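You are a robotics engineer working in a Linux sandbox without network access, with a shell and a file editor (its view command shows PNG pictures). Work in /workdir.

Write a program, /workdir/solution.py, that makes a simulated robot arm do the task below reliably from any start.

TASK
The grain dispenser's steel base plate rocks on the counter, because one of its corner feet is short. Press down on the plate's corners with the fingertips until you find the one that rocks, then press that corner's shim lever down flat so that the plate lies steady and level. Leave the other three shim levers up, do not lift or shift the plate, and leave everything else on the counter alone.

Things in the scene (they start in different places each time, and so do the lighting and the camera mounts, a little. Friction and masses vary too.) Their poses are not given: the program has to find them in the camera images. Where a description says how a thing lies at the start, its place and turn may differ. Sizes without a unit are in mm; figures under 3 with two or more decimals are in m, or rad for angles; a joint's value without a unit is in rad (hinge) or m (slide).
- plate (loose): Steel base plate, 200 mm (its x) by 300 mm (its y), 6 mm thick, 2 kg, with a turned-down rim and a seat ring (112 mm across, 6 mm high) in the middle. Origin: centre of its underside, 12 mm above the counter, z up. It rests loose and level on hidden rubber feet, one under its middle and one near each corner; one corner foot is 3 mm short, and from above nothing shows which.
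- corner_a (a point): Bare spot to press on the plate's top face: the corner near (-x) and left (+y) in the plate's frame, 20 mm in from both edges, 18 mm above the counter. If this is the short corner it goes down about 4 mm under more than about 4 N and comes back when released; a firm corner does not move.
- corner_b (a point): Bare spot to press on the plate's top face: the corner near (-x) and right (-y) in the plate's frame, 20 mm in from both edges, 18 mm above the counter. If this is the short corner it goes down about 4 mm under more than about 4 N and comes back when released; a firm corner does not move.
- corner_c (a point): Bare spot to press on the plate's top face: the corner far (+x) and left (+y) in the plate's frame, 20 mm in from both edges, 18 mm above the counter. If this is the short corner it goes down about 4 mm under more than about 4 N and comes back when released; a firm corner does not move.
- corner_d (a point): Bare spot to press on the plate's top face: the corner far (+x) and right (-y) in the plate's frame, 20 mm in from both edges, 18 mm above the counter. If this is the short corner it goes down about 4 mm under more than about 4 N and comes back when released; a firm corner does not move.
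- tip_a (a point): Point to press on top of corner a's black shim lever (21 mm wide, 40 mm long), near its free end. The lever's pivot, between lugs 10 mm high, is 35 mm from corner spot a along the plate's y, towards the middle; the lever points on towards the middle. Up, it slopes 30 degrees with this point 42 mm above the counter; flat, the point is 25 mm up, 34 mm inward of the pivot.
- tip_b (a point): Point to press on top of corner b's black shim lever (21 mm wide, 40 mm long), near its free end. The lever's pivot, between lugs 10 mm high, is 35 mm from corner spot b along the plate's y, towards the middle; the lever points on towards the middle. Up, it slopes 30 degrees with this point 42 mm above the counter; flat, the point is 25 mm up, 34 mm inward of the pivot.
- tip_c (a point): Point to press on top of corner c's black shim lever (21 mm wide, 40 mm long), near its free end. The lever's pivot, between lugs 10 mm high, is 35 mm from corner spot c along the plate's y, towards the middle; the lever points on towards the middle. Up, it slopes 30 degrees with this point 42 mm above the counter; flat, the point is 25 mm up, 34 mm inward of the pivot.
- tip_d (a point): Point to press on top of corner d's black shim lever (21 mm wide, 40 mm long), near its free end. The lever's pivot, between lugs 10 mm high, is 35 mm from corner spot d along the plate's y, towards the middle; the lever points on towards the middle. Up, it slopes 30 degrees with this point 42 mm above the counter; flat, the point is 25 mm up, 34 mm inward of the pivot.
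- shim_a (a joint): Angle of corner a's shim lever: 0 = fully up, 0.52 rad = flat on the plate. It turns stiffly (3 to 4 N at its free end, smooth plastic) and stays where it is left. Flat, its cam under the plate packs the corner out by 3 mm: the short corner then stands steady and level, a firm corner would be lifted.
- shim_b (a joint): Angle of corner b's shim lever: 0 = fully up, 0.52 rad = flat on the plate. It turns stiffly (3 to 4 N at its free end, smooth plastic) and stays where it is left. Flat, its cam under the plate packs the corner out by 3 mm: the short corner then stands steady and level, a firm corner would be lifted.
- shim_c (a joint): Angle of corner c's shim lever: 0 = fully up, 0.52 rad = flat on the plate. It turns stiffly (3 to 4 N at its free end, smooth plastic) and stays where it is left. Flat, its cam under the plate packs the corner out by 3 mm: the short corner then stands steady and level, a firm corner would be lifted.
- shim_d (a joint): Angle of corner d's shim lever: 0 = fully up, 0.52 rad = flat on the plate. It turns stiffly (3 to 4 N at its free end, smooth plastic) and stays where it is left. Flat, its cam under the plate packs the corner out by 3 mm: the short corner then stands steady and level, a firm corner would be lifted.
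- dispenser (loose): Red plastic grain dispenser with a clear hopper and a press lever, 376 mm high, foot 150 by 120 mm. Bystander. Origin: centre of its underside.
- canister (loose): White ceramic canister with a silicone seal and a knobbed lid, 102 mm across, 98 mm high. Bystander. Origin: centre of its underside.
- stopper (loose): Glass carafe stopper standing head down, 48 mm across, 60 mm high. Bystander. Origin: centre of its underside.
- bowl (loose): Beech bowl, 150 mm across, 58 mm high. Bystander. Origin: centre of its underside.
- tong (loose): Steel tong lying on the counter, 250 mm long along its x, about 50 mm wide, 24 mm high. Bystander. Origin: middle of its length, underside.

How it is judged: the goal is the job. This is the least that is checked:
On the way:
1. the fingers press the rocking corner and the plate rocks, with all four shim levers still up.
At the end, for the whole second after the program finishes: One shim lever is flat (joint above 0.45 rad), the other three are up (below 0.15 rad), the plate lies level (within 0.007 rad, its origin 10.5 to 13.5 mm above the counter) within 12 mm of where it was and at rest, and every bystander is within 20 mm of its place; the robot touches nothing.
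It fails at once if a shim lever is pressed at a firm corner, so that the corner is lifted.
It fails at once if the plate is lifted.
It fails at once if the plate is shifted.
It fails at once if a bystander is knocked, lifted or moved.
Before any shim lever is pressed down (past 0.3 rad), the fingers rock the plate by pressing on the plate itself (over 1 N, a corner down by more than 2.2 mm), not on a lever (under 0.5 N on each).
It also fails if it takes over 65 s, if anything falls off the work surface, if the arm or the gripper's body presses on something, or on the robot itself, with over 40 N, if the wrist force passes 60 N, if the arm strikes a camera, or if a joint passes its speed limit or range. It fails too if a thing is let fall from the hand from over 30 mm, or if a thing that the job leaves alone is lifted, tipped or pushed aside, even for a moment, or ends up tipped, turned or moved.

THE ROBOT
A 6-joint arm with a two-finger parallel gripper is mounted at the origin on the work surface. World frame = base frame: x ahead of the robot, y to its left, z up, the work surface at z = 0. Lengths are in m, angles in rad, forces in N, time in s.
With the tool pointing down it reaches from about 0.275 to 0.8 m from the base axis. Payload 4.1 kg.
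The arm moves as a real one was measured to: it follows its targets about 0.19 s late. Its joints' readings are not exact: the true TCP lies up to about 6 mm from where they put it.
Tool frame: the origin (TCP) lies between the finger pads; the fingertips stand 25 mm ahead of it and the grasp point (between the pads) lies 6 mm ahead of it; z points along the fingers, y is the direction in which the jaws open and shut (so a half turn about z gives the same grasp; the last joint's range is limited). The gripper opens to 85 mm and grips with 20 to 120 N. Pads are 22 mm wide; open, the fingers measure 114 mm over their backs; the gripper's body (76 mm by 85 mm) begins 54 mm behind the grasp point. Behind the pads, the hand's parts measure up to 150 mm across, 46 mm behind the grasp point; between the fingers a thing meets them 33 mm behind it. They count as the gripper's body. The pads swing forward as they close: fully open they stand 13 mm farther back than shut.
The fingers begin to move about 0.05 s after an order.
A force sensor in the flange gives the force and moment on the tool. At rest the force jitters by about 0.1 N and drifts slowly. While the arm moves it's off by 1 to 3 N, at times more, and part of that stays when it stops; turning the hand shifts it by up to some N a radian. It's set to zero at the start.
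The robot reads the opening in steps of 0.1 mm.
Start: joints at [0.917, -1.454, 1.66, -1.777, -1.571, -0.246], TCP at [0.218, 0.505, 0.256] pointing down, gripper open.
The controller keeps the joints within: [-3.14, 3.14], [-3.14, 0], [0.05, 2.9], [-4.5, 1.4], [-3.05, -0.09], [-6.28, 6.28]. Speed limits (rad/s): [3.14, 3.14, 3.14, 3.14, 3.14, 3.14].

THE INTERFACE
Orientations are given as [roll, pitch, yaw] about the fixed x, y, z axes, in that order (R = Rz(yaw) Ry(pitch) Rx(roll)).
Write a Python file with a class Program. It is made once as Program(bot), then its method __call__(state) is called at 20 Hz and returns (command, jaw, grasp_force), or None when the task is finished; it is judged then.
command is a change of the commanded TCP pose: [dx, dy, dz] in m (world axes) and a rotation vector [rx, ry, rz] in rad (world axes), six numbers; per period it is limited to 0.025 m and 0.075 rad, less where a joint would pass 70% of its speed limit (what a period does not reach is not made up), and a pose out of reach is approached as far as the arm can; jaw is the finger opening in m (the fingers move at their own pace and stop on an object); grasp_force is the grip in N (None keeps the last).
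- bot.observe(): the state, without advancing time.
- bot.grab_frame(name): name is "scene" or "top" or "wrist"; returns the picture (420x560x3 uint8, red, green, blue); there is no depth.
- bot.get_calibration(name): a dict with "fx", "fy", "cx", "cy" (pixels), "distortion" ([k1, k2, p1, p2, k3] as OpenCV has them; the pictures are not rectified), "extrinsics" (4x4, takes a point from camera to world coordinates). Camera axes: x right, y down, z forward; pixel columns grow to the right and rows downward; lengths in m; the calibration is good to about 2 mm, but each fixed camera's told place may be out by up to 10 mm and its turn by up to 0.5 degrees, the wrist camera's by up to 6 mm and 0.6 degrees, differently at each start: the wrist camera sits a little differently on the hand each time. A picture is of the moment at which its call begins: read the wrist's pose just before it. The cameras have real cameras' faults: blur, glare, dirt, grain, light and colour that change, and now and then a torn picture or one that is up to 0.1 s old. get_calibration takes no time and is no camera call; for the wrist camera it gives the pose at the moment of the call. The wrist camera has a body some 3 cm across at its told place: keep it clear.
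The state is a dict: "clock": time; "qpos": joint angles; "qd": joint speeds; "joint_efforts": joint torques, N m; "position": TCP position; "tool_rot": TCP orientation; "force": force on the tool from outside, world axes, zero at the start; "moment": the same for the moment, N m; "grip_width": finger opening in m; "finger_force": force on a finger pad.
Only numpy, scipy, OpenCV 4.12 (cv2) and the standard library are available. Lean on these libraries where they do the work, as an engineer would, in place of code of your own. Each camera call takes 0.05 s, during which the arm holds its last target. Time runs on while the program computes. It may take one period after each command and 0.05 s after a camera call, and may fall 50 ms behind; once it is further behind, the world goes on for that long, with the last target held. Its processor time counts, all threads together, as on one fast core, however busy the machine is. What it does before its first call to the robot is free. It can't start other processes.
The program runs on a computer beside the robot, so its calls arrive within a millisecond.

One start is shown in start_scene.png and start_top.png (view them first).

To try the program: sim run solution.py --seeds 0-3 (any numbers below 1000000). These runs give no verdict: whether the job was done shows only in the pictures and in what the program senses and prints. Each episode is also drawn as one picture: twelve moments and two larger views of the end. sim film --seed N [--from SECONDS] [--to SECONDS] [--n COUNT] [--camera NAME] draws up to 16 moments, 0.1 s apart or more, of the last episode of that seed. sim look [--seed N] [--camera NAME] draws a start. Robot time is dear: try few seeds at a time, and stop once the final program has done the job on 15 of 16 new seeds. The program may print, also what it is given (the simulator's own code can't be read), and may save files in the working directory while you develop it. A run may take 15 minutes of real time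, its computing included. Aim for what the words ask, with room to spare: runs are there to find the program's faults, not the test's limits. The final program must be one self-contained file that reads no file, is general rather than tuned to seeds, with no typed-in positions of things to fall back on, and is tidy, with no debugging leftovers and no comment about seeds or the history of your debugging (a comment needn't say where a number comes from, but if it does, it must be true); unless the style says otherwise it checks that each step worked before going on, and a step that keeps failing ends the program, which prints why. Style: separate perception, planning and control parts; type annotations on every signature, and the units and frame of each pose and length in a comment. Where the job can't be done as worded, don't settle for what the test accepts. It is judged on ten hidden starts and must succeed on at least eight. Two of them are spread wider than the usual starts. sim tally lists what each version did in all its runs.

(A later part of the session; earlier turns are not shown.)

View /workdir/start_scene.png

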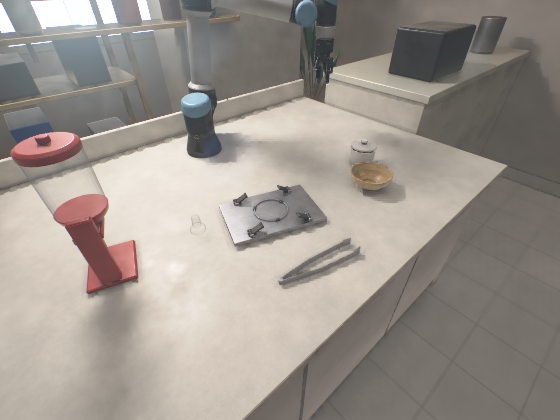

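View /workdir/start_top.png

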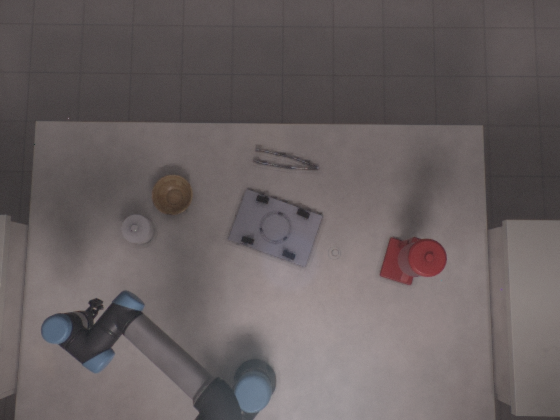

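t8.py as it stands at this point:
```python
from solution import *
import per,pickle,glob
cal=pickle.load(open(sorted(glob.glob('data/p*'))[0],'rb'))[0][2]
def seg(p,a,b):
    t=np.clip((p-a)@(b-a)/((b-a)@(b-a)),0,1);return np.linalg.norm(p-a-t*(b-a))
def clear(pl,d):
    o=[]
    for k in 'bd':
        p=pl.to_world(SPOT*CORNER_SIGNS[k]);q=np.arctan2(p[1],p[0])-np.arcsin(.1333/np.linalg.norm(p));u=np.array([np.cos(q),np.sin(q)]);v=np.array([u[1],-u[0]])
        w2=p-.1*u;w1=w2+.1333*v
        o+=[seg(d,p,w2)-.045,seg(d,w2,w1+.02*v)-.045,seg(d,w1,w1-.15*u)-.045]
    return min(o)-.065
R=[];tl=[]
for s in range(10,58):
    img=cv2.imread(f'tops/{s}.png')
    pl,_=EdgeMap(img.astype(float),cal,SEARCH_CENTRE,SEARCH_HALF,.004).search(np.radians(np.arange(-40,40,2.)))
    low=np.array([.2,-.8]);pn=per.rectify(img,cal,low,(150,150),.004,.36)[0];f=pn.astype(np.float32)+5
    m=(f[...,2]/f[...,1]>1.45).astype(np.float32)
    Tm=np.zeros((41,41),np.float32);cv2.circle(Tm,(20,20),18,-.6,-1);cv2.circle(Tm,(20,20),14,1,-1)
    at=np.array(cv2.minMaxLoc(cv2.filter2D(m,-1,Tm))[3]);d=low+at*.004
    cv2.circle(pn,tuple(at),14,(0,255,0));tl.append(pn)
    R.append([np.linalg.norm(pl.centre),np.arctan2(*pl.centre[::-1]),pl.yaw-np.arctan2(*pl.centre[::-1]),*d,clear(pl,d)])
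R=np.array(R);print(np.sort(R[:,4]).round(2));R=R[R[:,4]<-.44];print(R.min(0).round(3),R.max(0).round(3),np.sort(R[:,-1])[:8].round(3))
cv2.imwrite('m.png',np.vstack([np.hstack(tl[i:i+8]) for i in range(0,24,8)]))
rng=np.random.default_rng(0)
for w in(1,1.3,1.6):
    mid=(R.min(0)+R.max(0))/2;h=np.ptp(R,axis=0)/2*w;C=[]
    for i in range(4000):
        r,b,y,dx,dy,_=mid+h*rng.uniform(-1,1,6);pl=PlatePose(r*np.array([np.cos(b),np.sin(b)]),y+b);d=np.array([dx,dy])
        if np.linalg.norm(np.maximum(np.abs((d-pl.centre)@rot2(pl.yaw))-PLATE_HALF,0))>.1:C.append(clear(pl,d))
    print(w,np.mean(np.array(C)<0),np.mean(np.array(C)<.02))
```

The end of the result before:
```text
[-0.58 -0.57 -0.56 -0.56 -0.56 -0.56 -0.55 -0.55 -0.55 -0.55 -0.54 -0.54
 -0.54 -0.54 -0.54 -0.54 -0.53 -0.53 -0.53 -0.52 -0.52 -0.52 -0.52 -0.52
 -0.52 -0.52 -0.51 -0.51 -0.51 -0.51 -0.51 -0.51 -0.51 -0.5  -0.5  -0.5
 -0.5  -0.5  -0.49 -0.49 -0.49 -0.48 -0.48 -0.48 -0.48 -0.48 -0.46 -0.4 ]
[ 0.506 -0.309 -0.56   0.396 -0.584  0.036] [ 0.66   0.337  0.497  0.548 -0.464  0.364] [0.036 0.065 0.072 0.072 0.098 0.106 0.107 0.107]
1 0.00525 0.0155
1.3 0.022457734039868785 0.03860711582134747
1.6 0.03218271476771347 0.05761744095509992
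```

```bash
cd /workdir; sed -i 's/SEARCH_HALF,.004)/SEARCH_HALF,.004,.015)/' t8.py; for k in b d; do sed "s/for k in 'bd'/for k in '$k'/" t8.py > t9.py; echo $k; python3 t9.py | tail -3; done
```

```text
b
1 0.0 0.001
1.3 0.0027756749936916477 0.004542013626040878
1.6 0.006747988580327018 0.013236439138333765
d
1 0.00525 0.0145
1.3 0.01968205904617714 0.03532677264698461
1.6 0.027251492343628343 0.049312224240851285
```

```bash
cd /workdir; sed -i 's/^CORNER_SIGNS = .*/CORNER_SIGNS = {"c": (1, 1), "a": (-1, 1), "b": (-1, -1), "d": (1, -1)}  # in pressing order/' solution.py; sim run solution.py --seeds 1000-1005
```

```text
seed 1000: ran (33.16 s, 0.71 s of it while the program computed)
  peaks (forces smoothed over 0.04 s; joint_speed as a share of its limit): {'wrist_N': 13.8, 'joint_speed': 0.57}
  printed:
    Plate at [0.5875 0.0265] m, yaw 0.122 rad.
    Corner c: stop at 0.0421 m, preload -0.7 N.
    Corner a: stop at 0.0384 m, preload 2.4 N.
    Lever a: stopped +0.0012 m from flat.
    Corner a: stop at 0.0416 m, preload -0.1 N.
    Done: lever a is flat and its corner is firm and level.
seed 1001: ran (41.44 s, 0.69 s of it while the program computed)
  peaks (forces smoothed over 0.04 s; joint_speed as a share of its limit): {'wrist_N': 14.86, 'joint_speed': 0.56}
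  printed:
    Plate at [ 0.5955 -0.0375] m, yaw 0.196 rad.
    Corner c: stop at 0.0421 m, preload -0.3 N.
    Corner a: stop at 0.0421 m, preload -0.0 N.
    Corner b: stop at 0.0386 m, preload 2.3 N.
    Lever b: stopped +0.0012 m from flat.
    Corner b: stop at 0.0416 m, preload -0.3 N.
    Done: lever b is flat and its corner is firm and level.
seed 1002: ran (46.42 s, 0.67 s of it while the program computed)
  peaks (forces smoothed over 0.04 s; joint_speed as a share of its limit): {'wrist_N': 13.9, 'joint_speed': 0.56}
  printed:
    Plate at [0.594 0.049] m, yaw 0.026 rad.
    Corner c: stop at 0.0421 m, preload 0.0 N.
    Corner a: stop at 0.0421 m, preload 0.2 N.
    Corner b: stop at 0.0420 m, preload 0.1 N.
    Corner d: stop at 0.0388 m, preload 2.2 N.
    Lever d: stopped +0.0012 m from flat.
    Corner d: stop at 0.0417 m, preload 0.2 N.
    Done: lever d is flat and its corner is firm and level.
seed 1003: ran (41.76 s, 0.71 s of it while the program computed)
  peaks (forces smoothed over 0.04 s; joint_speed as a share of its limit): {'wrist_N': 15.2, 'joint_speed': 0.57}
  printed:
    Plate at [ 0.5795 -0.0415] m, yaw 0.137 rad.
    Corner c: stop at 0.0421 m, preload -0.2 N.
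    Corner a: stop at 0.0420 m, preload -0.5 N.
    Corner b: stop at 0.0384 m, preload 2.4 N.
    Lever b: stopped -0.0001 m from flat.
    Corner b: stop at 0.0416 m, preload 0.1 N.
    Done: lever b is flat and its corner is firm and level.
seed 1004: ran (41.05 s, 0.65 s of it while the program computed)
  peaks (forces smoothed over 0.04 s; joint_speed as a share of its limit): {'wrist_N': 13.8, 'joint_speed': 0.55}
  printed:
    Plate at [0.615  0.0575] m, yaw 0.044 rad.
    Corner c: stop at 0.0422 m, preload -0.1 N.
    Corner a: stop at 0.0421 m, preload -0.2 N.
    Corner b: stop at 0.0386 m, preload 2.3 N.
    Lever b: stopped +0.0012 m from flat.
    Corner b: stop at 0.0417 m, preload -0.3 N.
    Done: lever b is flat and its corner is firm and level.
seed 1005: ran (33.47 s, 0.68 s of it while the program computed)
  peaks (forces smoothed over 0.04 s; joint_speed as a share of its limit): {'wrist_N': 13.13, 'joint_speed': 0.63}
  printed:
    Plate at [0.5625 0.009 ] m, yaw 0.295 rad.
    Corner c: stop at 0.0387 m, preload 2.5 N.
    Corner a: stop at 0.0420 m, preload -0.3 N.
    Lever c: stopped +0.0013 m from flat.
    Corner c: stop at 0.0417 m, preload -0.0 N.
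    Done: lever c is flat and its corner is firm and level.
seed 1000 drawn, picture: /workdir/pics/film_19_1000.png
seed 1001 drawn, picture: /workdir/pics/film_19_1001.png
seed 1002 drawn, picture: /workdir/pics/film_19_1002.png
seed 1003 drawn, picture: /workdir/pics/film_19_1003.png
seed 1004 drawn, picture: /workdir/pics/film_19_1004.png
seed 1005 drawn, picture: /workdir/pics/film_19_1005.png
6 run
```

```bash
cd /workdir; cat > chk.py <<'E'
import sys,subprocess,glob,cv2,numpy as np
rows=[]
for s in sys.argv[1:]:
    f=sorted(glob.glob(f'pics/film_*_{s}.png'),key=lambda f:int(f.split('_')[1]))[-1];a=cv2.imread(f)
    p=subprocess.run(['sim','film','--seed',s,'--n','2','--camera','top'],capture_output=True,text=True).stdout.split()[-1];b=cv2.imread(p)
    h,w=b.shape[:2];print(b.shape)
    t=[b[:,:w//2],b[:,w//2:]]
    d=cv2.convertScaleAbs(t[1].astype(float)-t[0],alpha=2,beta=128)
    H,W=d.shape[:2];c=lambda x:cv2.resize(x[int(H*.25):int(H*.75),int(W*.17):int(W*.87)],(520,280))
    rows.append(np.hstack([cv2.putText(cv2.resize(a[675:,:600],(373,280)),s,(5,40),0,.8,(0,255,0),2),c(t[1]),c(d)]))
cv2.imwrite('m.png',np.vstack(rows))
E
python3 chk.py 1000 1001 1002 1003 1004 1005
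```

View /workdir/m.png

```text
(450, 1200, 3)
(450, 1200, 3)
(450, 1200, 3)
(450, 1200, 3)
(450, 1200, 3)
(450, 1200, 3)
```

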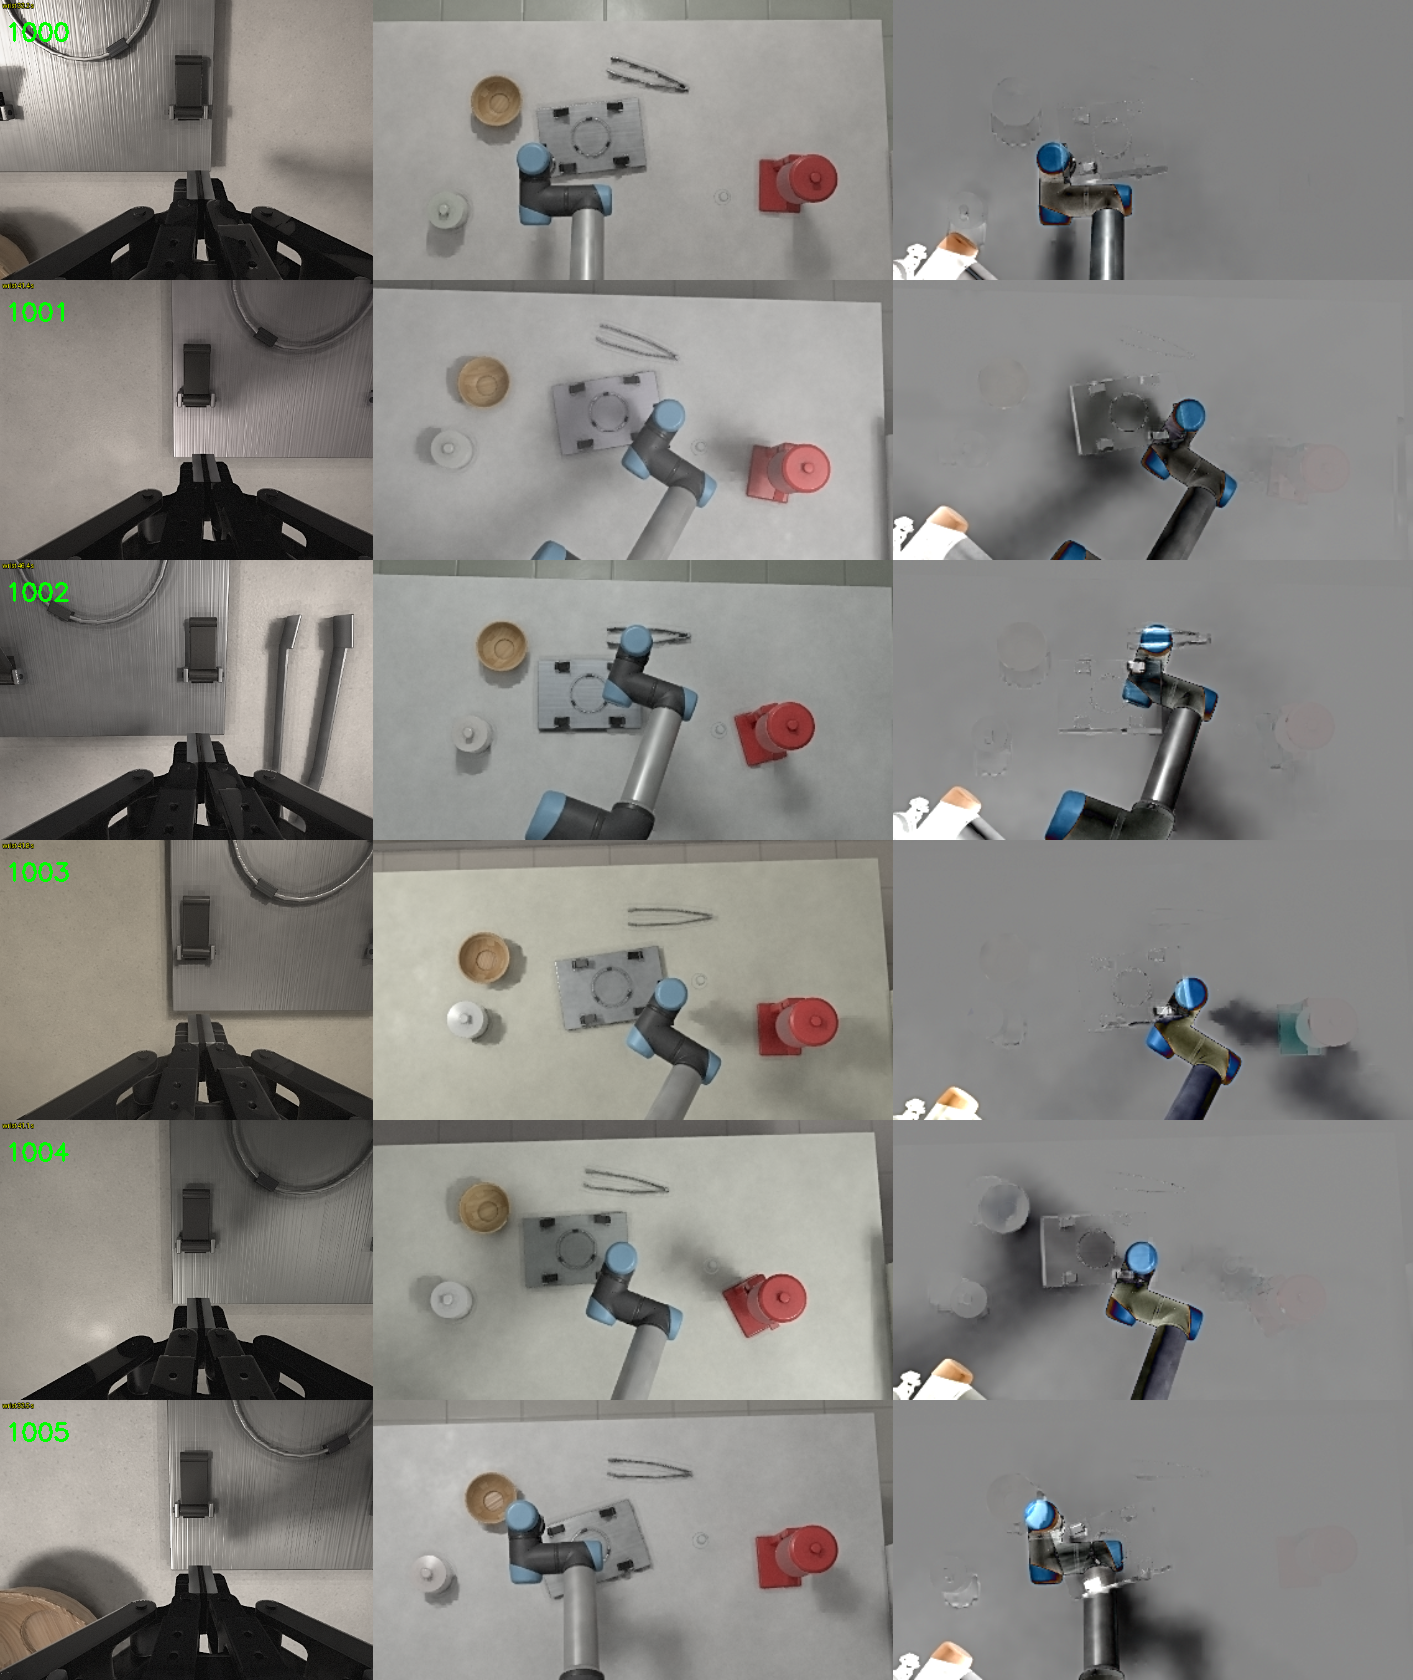

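```bash
cd /workdir; sed -n 1,200p solution.py; python3 -m pyflakes solution.py
```

```text
"""Find the rocking corner of the base plate by touch and press its shim lever flat.

The top camera finds the plate roughly, and two wrist views half a turn apart place it finely.
The shut fingertips then press the corners in turn. The short one gives way under a light
force and stops lower than the others. Its lever is pressed, and the corner is tried again.

Units: m, rad, N, s. World frame: the robot's base, z up from the counter. Plate frame: origin
at the plate's centre, x along its short sides, y along its long sides. The tool always points
down; its yaw is the heading of its x axis (the wrist camera's side) in the world frame.
"""
from __future__ import annotations

from collections.abc import Generator, Iterable
from dataclasses import dataclass
from typing import Any, TypeVar

import cv2
import numpy as np
from scipy.spatial.transform import Rotation

T = TypeVar("T")
Array = np.ndarray
Command = tuple[Array, float, None]  # TCP step (m, rad; world axes), jaw opening (m), grip kept
Steps = Generator[Command, None, T]  # yields one command a period, then returns a result

# The plate: lengths in m in the plate frame, heights in m above the counter.
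PLATE_HALF = np.array([0.100, 0.150])
PLATE_TOP = 0.018
RING_RADII = (0.052, 0.057)  # inner and outer edge of the seat ring
SPOT = np.array([0.080, 0.130])  # corner spot, in the +x +y quadrant like the next four
LEVER_CENTRE = np.array([0.080, 0.080])  # raised lever seen from above
LEVER_HALF = np.array([0.0105, 0.020])
TIP_UP = np.array([0.080, 0.066])
TIP_FLAT = np.array([0.080, 0.061])
TIP_UP_HEIGHT = 0.042
TIP_FLAT_HEIGHT = 0.025
CORNER_SIGNS = {"c": (1, 1), "a": (-1, 1), "b": (-1, -1), "d": (1, -1)}  # in pressing order

# The robot.
PERIOD = 0.05  # s
FINGERTIP = 0.025  # m, from the TCP along the tool's z
JAW_OPEN = 0.085  # m
ATTEMPTS = 3  # tries at a step before the program gives up


class TaskFailure(Exception):
    """A step did not work; the message says why."""


def rot2(angle: float) -> Array:
    """Matrix of a turn by `angle` (rad) in the plane."""
    return np.array([[np.cos(angle), -np.sin(angle)], [np.sin(angle), np.cos(angle)]])


@dataclass(frozen=True)
class PlatePose:
    centre: Array  # m, world xy
    yaw: float  # rad, heading of the plate's x in the world frame

    def to_world(self, points: Array) -> Array:
        """World xy (m) of points given in the plate frame (m)."""
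        return self.centre + points @ rot2(self.yaw).T


# ---------------------------------------------------------------------------- perception

SEARCH_CENTRE = np.array([0.55, 0.0])  # m, world xy: the counter within the arm's reach
SEARCH_HALF = np.array([0.48, 0.68])  # m, world axes
MIN_MATCH = 0.36  # least edge agreement (1 = perfect) that counts as the plate
FAINT_EDGES = 0.015  # edge softness for finding the plate in any light
SHARP_EDGES = 0.04  # edge softness for the last fit, which should pass over shadows


@dataclass(frozen=True)
class Edges:
    points: Array  # (n, 2) m, plate frame
    normals: Array  # (n,) rad, plate frame


def rectangle_edges(centre: Array, half: Array, spacing: float) -> list[Edges]:
    """The four sides of an axis-aligned rectangle (m, plate frame), a point every `spacing` m."""
    sides = []
    for axis in (0, 1):
        along = np.arange(spacing / 2 - half[1 - axis], half[1 - axis], spacing)
        for sign in (-1, 1):
            points = np.empty((len(along), 2))
            points[:, axis], points[:, 1 - axis] = sign * half[axis], along
            sides.append(Edges(centre + points, np.full(len(along), axis * np.pi / 2)))
    return sides


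def plate_edges(spacing: float) -> Edges:
    """The edges the plate shows from above, a point every `spacing` m."""
    parts = rectangle_edges(np.zeros(2), PLATE_HALF, spacing)
    for radius in RING_RADII:
        angles = np.arange(0, 2 * np.pi, spacing / radius)
        parts.append(Edges(radius * np.c_[np.cos(angles), np.sin(angles)], angles))
    for signs in CORNER_SIGNS.values():
        parts += rectangle_edges(LEVER_CENTRE * signs, LEVER_HALF, spacing)
    return Edges(np.vstack([p.points for p in parts]), np.concatenate([p.normals for p in parts]))


def doubled(angles: Array) -> Array:
    """Unit vectors at twice the angles (rad), so that an edge's polarity does not matter."""
    return np.c_[np.cos(2 * angles), np.sin(2 * angles)]


class EdgeMap:
    """Edge directions of a picture, rectified onto the plane of the plate's top face."""

    def __init__(self, picture: Array, calibration: dict[str, Any], centre: Array, half: Array,
                 cell: float, softness: float) -> None:
        """Maps the box `centre` +- `half` (m, world xy) in cells of `cell` m.

        An edge whose log brightness changes by `softness` a cell counts half.
        """
        self.origin, self.cell = centre - half, cell
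        c = calibration
        intrinsics = np.array([[c["fx"], 0, c["cx"]], [0, c["fy"], c["cy"]], [0, 0, 1]])
        cell_to_world = np.array([[cell, 0, self.origin[0]], [0, cell, self.origin[1]],
                                  [0, 0, PLATE_TOP], [0, 0, 1]])
        cell_to_ray = np.linalg.inv(c["extrinsics"])[:3] @ cell_to_world
        size = tuple(int(n) for n in np.rint(2 * half / cell))
        maps = cv2.initUndistortRectifyMap(intrinsics, np.asarray(c["distortion"]),
                                           np.linalg.inv(cell_to_ray), np.eye(3), size,
                                           cv2.CV_32FC1)
        brightness = np.log(picture.mean(axis=2, dtype=np.float32) + 8)
        plan = cv2.remap(brightness, *maps, cv2.INTER_LINEAR, borderMode=cv2.BORDER_REPLICATE)
        plan = cv2.GaussianBlur(plan, (0, 0), 0.8)
        gx, gy = cv2.Sobel(plan, -1, 1, 0, scale=1 / 8), cv2.Sobel(plan, -1, 0, 1, scale=1 / 8)
        power = gx * gx + gy * gy + softness ** 2
        self.field = np.dstack([(gx * gx - gy * gy) / power, 2 * gx * gy / power])

    def search(self, yaws: Iterable[float]) -> tuple[PlatePose, float]:
        """The best-matching pose at any place and any of `yaws` (rad), and its agreement."""
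        edges = plate_edges(self.cell / 2)
        reach = int(np.linalg.norm(PLATE_HALF) / self.cell) + 1  # cells
        matches = []
        for yaw in yaws:
            col, row = (np.rint(edges.points @ rot2(yaw).T / self.cell).astype(int) + reach).T
            template = np.zeros((2 * reach + 1, 2 * reach + 1, 2), np.float32)
            np.add.at(template, (row, col), doubled(edges.normals + yaw) / len(row))
            _, score, _, at = cv2.minMaxLoc(cv2.matchTemplate(self.field, template, cv2.TM_CCORR))
            matches.append((PlatePose(self.origin + (np.array(at) + reach) * self.cell, yaw), score))
        return max(matches, key=lambda match: match[1])


class Perception:
    """Finds the plate in the cameras' pictures. The arm must be standing still."""

    def __init__(self, bot: Any) -> None:
        self.bot = bot

    def look(self, camera: str) -> tuple[Array, dict[str, Any]]:
        """A picture and its calibration; the median of three frames drops a torn one."""
        calibration = self.bot.get_calibration(camera)
        return np.median([self.bot.grab_frame(camera) for _ in range(3)], axis=0), calibration

    def plate_from_top(self) -> PlatePose:
        """Rough pose. The plate looks alike after half a turn, so either reading will do."""
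        for _ in range(ATTEMPTS):
            edges = EdgeMap(*self.look("top"), SEARCH_CENTRE, SEARCH_HALF, 0.004, FAINT_EDGES)
            pose, score = edges.search(np.radians(np.arange(-90, 90, 2.0)))
            if score >= MIN_MATCH:
                return pose
        raise TaskFailure(f"the top camera does not show the plate (match {score:.2f})")

    def plate_from_wrist(self, rough: PlatePose) -> PlatePose:
        """Fine pose near the rough one, still carrying the wrist camera's mounting error."""
        for _ in range(ATTEMPTS):
            view = self.look("wrist")
            edges = EdgeMap(*view, rough.centre, np.full(2, 0.25), 0.002, FAINT_EDGES)
            pose, score = edges.search(rough.yaw + np.radians(np.arange(-5, 5.1, 0.5)))
            if score >= MIN_MATCH:
                edges = EdgeMap(*view, pose.centre, np.full(2, 0.19), 0.001, SHARP_EDGES)
                return edges.search(pose.yaw + np.radians(np.arange(-1.5, 1.6, 0.25)))[0]
        raise TaskFailure(f"the wrist camera does not show the plate (match {score:.2f})")


def merge_opposite_views(first: PlatePose, second: PlatePose) -> PlatePose | None:
    """Mean of two views half a turn apart, in which the mounting error cancels.

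    None if they differ by more than that error can explain.
    """
    if np.linalg.norm(first.centre - second.centre) > 0.030 or abs(first.yaw - second.yaw) > 0.035:
        return None
    return PlatePose((first.centre + second.centre) / 2, (first.yaw + second.yaw) / 2)


@dataclass(frozen=True)
class Touch:
    """What one press felt."""

    stop: float  # m, world z of the TCP where it met a hard stop
    preload: float  # N, carried just above the stop: about zero unless the thing gave way

    @classmethod
    def from_trace(cls, heights: Array, forces: Array) -> Touch:
        """Reads a descent that ended on a stop: TCP world z (m) and upward force (N)."""
        above = heights - heights[-1]
```

```bash
cd /workdir; sim run solution.py --seeds 2000-2004 | grep -v drawn; python3 chk.py 2000 2001 2002 2003 2004 >/dev/null; mv m.png m0.png; sim run solution.py --seeds 731500-731504 | grep -v drawn; python3 chk.py 731500 731501 731502 731503 731504 > /dev/null; mv m.png m1.png; sim tally
```

View /workdir/m0.png

View /workdir/m1.png

```text
seed 2000: ran (33.08 s, 0.63 s of it while the program computed)
  peaks (forces smoothed over 0.04 s; joint_speed as a share of its limit): {'wrist_N': 14.52, 'joint_speed': 0.66}
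  printed:
    Plate at [0.5215 0.029 ] m, yaw 0.260 rad.
    Corner c: stop at 0.0386 m, preload 2.4 N.
    Corner a: stop at 0.0420 m, preload 0.3 N.
    Lever c: stopped +0.0012 m from flat.
    Corner c: stop at 0.0416 m, preload -0.2 N.
    Done: lever c is flat and its corner is firm and level.
seed 2001: ran (41.18 s, 0.68 s of it while the program computed)
  peaks (forces smoothed over 0.04 s; joint_speed as a share of its limit): {'wrist_N': 15.44, 'joint_speed': 0.66}
  printed:
    Plate at [ 0.568 -0.012] m, yaw 0.545 rad.
    Corner c: stop at 0.0420 m, preload 0.1 N.
    Corner a: stop at 0.0420 m, preload -0.3 N.
    Corner b: stop at 0.0385 m, preload 2.2 N.
    Lever b: stopped +0.0013 m from flat.
    Corner b: stop at 0.0416 m, preload -0.2 N.
    Done: lever b is flat and its corner is firm and level.
seed 2002: ran (32.87 s, 0.68 s of it while the program computed)
  peaks (forces smoothed over 0.04 s; joint_speed as a share of its limit): {'wrist_N': 12.92, 'joint_speed': 0.6}
  printed:
    Plate at [0.552 0.127] m, yaw -0.074 rad.
    Corner c: stop at 0.0387 m, preload 2.1 N.
    Corner a: stop at 0.0421 m, preload 0.1 N.
    Lever c: stopped +0.0013 m from flat.
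    Corner c: stop at 0.0418 m, preload -0.2 N.
    Done: lever c is flat and its corner is firm and level.
seed 2003: ran (33.04 s, 0.64 s of it while the program computed)
  peaks (forces smoothed over 0.04 s; joint_speed as a share of its limit): {'wrist_N': 12.59, 'joint_speed': 0.61}
  printed:
    Plate at [0.484  0.1555] m, yaw 0.284 rad.
    Corner c: stop at 0.0386 m, preload 2.7 N.
    Corner a: stop at 0.0420 m, preload -0.2 N.
    Lever c: stopped +0.0014 m from flat.
    Corner c: stop at 0.0416 m, preload -0.1 N.
    Done: lever c is flat and its corner is firm and level.
seed 2004: ran (46.86 s, 0.66 s of it while the program computed)
  peaks (forces smoothed over 0.04 s; joint_speed as a share of its limit): {'wrist_N': 12.44, 'joint_speed': 0.51}
  printed:
    Plate at [ 0.5825 -0.0795] m, yaw -0.249 rad.
    Corner c: stop at 0.0421 m, preload 0.1 N.
    Corner a: stop at 0.0421 m, preload 0.1 N.
    Corner b: stop at 0.0420 m, preload -0.5 N.
    Corner d: stop at 0.0386 m, preload 2.0 N.
    Lever d: stopped +0.0010 m from flat.
    Corner d: stop at 0.0417 m, preload 0.2 N.
    Done: lever d is flat and its corner is firm and level.
5 run
seed 731500: ran (33.76 s, 0.71 s of it while the program computed)
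  peaks (forces smoothed over 0.04 s; joint_speed as a share of its limit): {'wrist_N': 13.46, 'joint_speed': 0.6}
  printed:
    Plate at [ 0.5235 -0.019 ] m, yaw 0.118 rad.
    Corner c: stop at 0.0385 m, preload 1.5 N.
    Corner a: stop at 0.0420 m, preload 0.1 N.
    Lever c: stopped +0.0005 m from flat.
    Corner c: stop at 0.0416 m, preload 0.2 N.
    Done: lever c is flat and its corner is firm and level.
seed 731501: ran (41.27 s, 0.72 s of it while the program computed)
  peaks (forces smoothed over 0.04 s; joint_speed as a share of its limit): {'wrist_N': 12.29, 'joint_speed': 0.53}
  printed:
    Plate at [ 0.5595 -0.019 ] m, yaw -0.181 rad.
    Corner c: stop at 0.0421 m, preload 0.1 N.
    Corner a: stop at 0.0421 m, preload 0.2 N.
    Corner b: stop at 0.0385 m, preload 1.9 N.
    Lever b: stopped +0.0005 m from flat.
    Corner b: stop at 0.0417 m, preload 0.1 N.
    Done: lever b is flat and its corner is firm and level.
seed 731502: ran (33.75 s, 0.65 s of it while the program computed)
  peaks (forces smoothed over 0.04 s; joint_speed as a share of its limit): {'wrist_N': 13.17, 'joint_speed': 0.56}
  printed:
    Plate at [0.535  0.0125] m, yaw -0.157 rad.
    Corner c: stop at 0.0384 m, preload 2.0 N.
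    Corner a: stop at 0.0420 m, preload 0.2 N.
    Lever c: stopped +0.0000 m from flat.
    Corner c: stop at 0.0416 m, preload -0.3 N.
    Done: lever c is flat and its corner is firm and level.
seed 731503: ran (46.46 s, 0.66 s of it while the program computed)
  peaks (forces smoothed over 0.04 s; joint_speed as a share of its limit): {'wrist_N': 15.32, 'joint_speed': 0.6}
  printed:
    Plate at [ 0.515  -0.0455] m, yaw 0.087 rad.
    Corner c: stop at 0.0421 m, preload 0.0 N.
    Corner a: stop at 0.0421 m, preload -0.1 N.
    Corner b: stop at 0.0420 m, preload 0.2 N.
    Corner d: stop at 0.0386 m, preload 2.2 N.
    Lever d: stopped +0.0013 m from flat.
    Corner d: stop at 0.0417 m, preload -0.1 N.
    Done: lever d is flat and its corner is firm and level.
seed 731504: ran (33.08 s, 0.68 s of it while the program computed)
  peaks (forces smoothed over 0.04 s; joint_speed as a share of its limit): {'wrist_N': 13.64, 'joint_speed': 0.61}
  printed:
    Plate at [0.515 0.077] m, yaw 0.046 rad.
    Corner c: stop at 0.0386 m, preload 2.5 N.
    Corner a: stop at 0.0420 m, preload 0.0 N.
    Lever c: stopped +0.0013 m from flat.
    Corner c: stop at 0.0416 m, preload 0.3 N.
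    Done: lever c is flat and its corner is firm and level.
5 run
version 1, probe.py: 2 runs, on seeds 1-2; peak wrist force 2 N, highest fall 0 mm, largest shift of a thing to be left alone 0 mm
version 2, probe2.py: 2 runs, on seeds 15,32; peak wrist force 27 N, highest fall 0 mm, largest shift of a thing to be left alone 0 mm
version 3, probe3.py: 6 runs, on seeds 12,22,28,39,46,54; peak wrist force 0 N, highest fall 0 mm, largest shift of a thing to be left alone 0 mm
version 4, dev.py: 3 runs, on seeds 28,43,47; peak wrist force 13 N, highest fall 0 mm, largest shift of a thing to be left alone 0 mm
version 5, solution.py as it stands: 16 runs, on seeds 1000-1005,2000-2004,731500-731504; peak wrist force 15 N, highest fall 0 mm, largest shift of a thing to be left alone 0 mm
```

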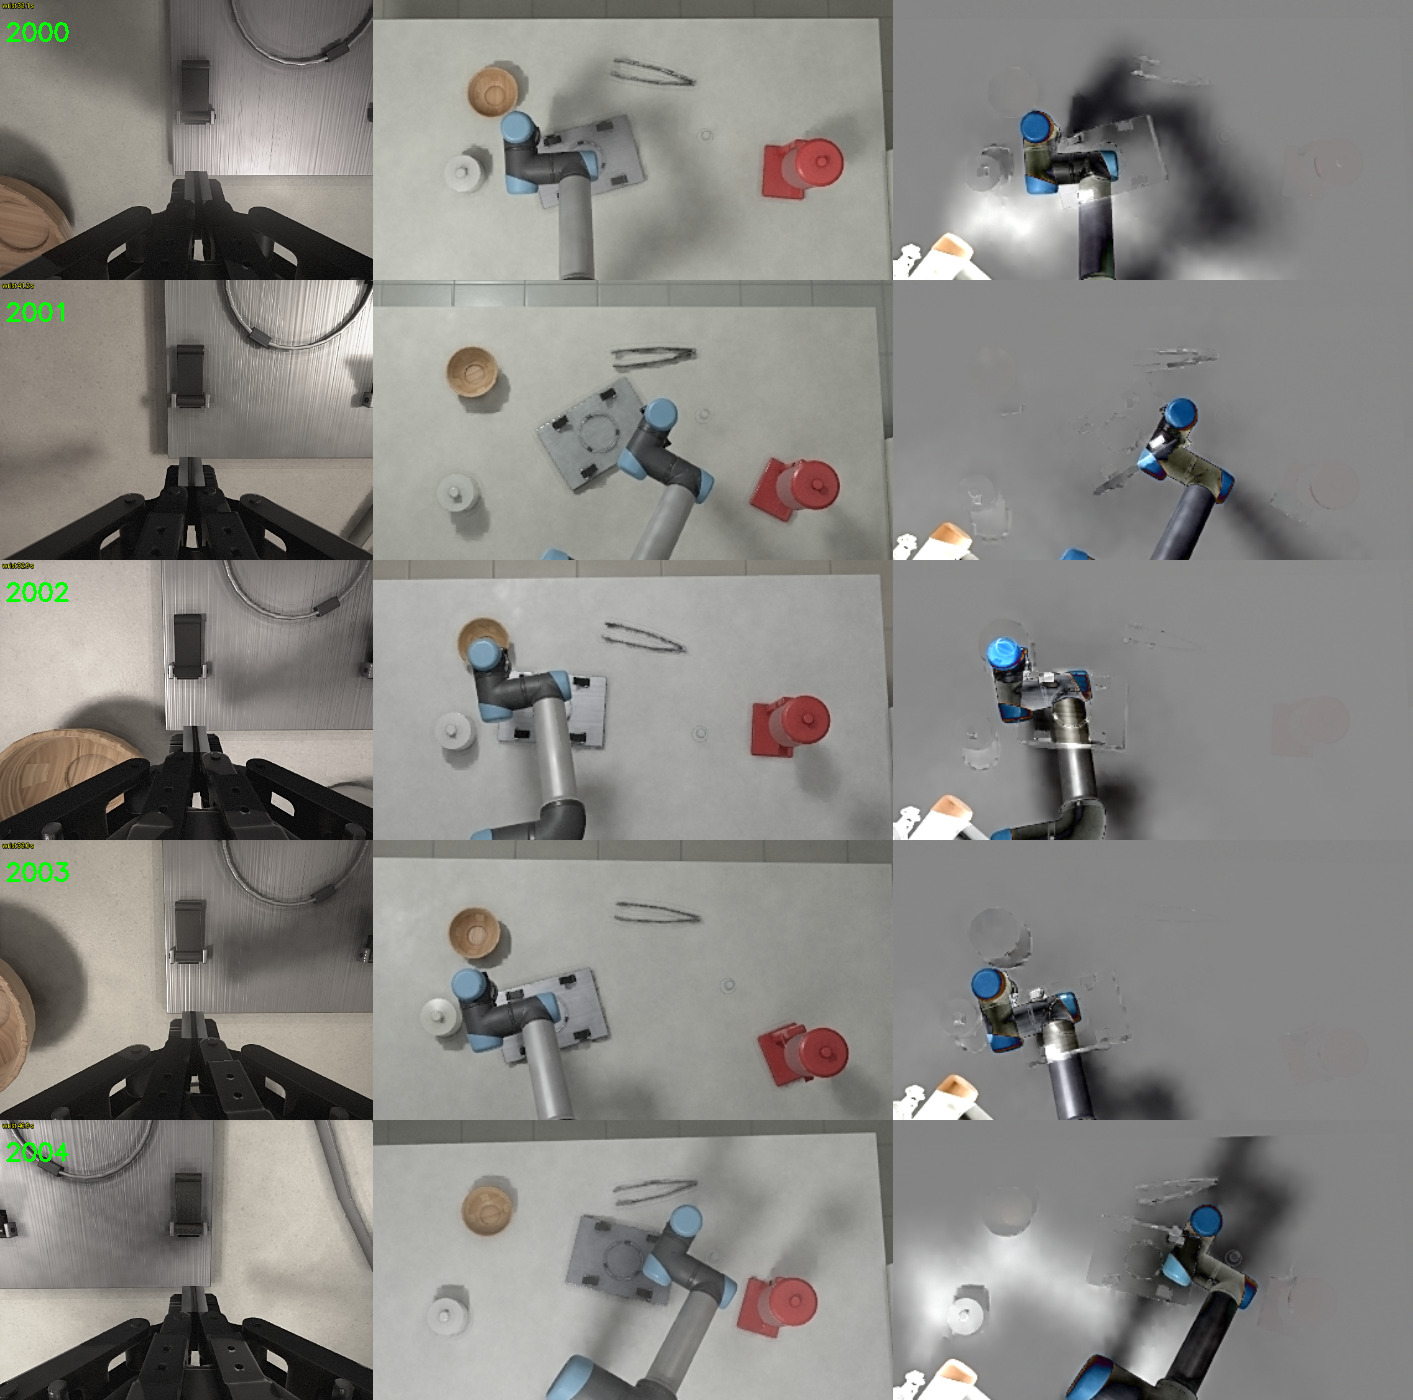

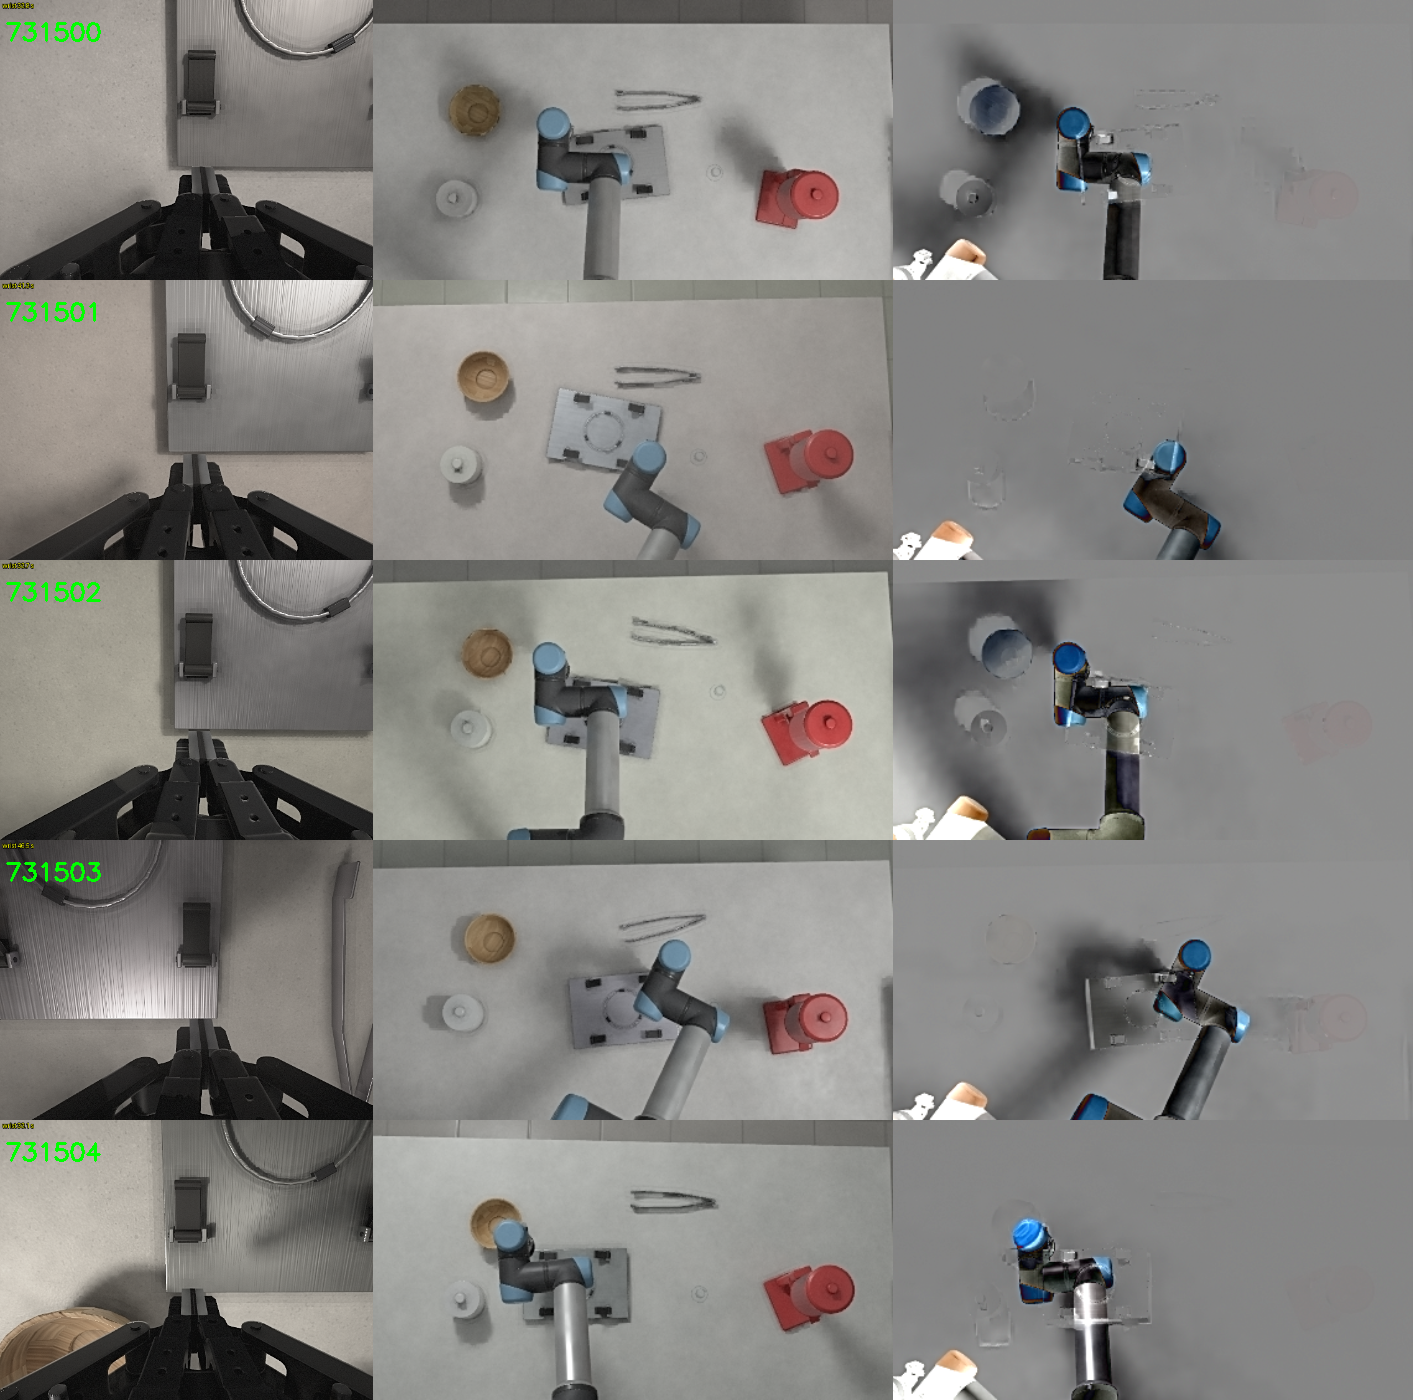

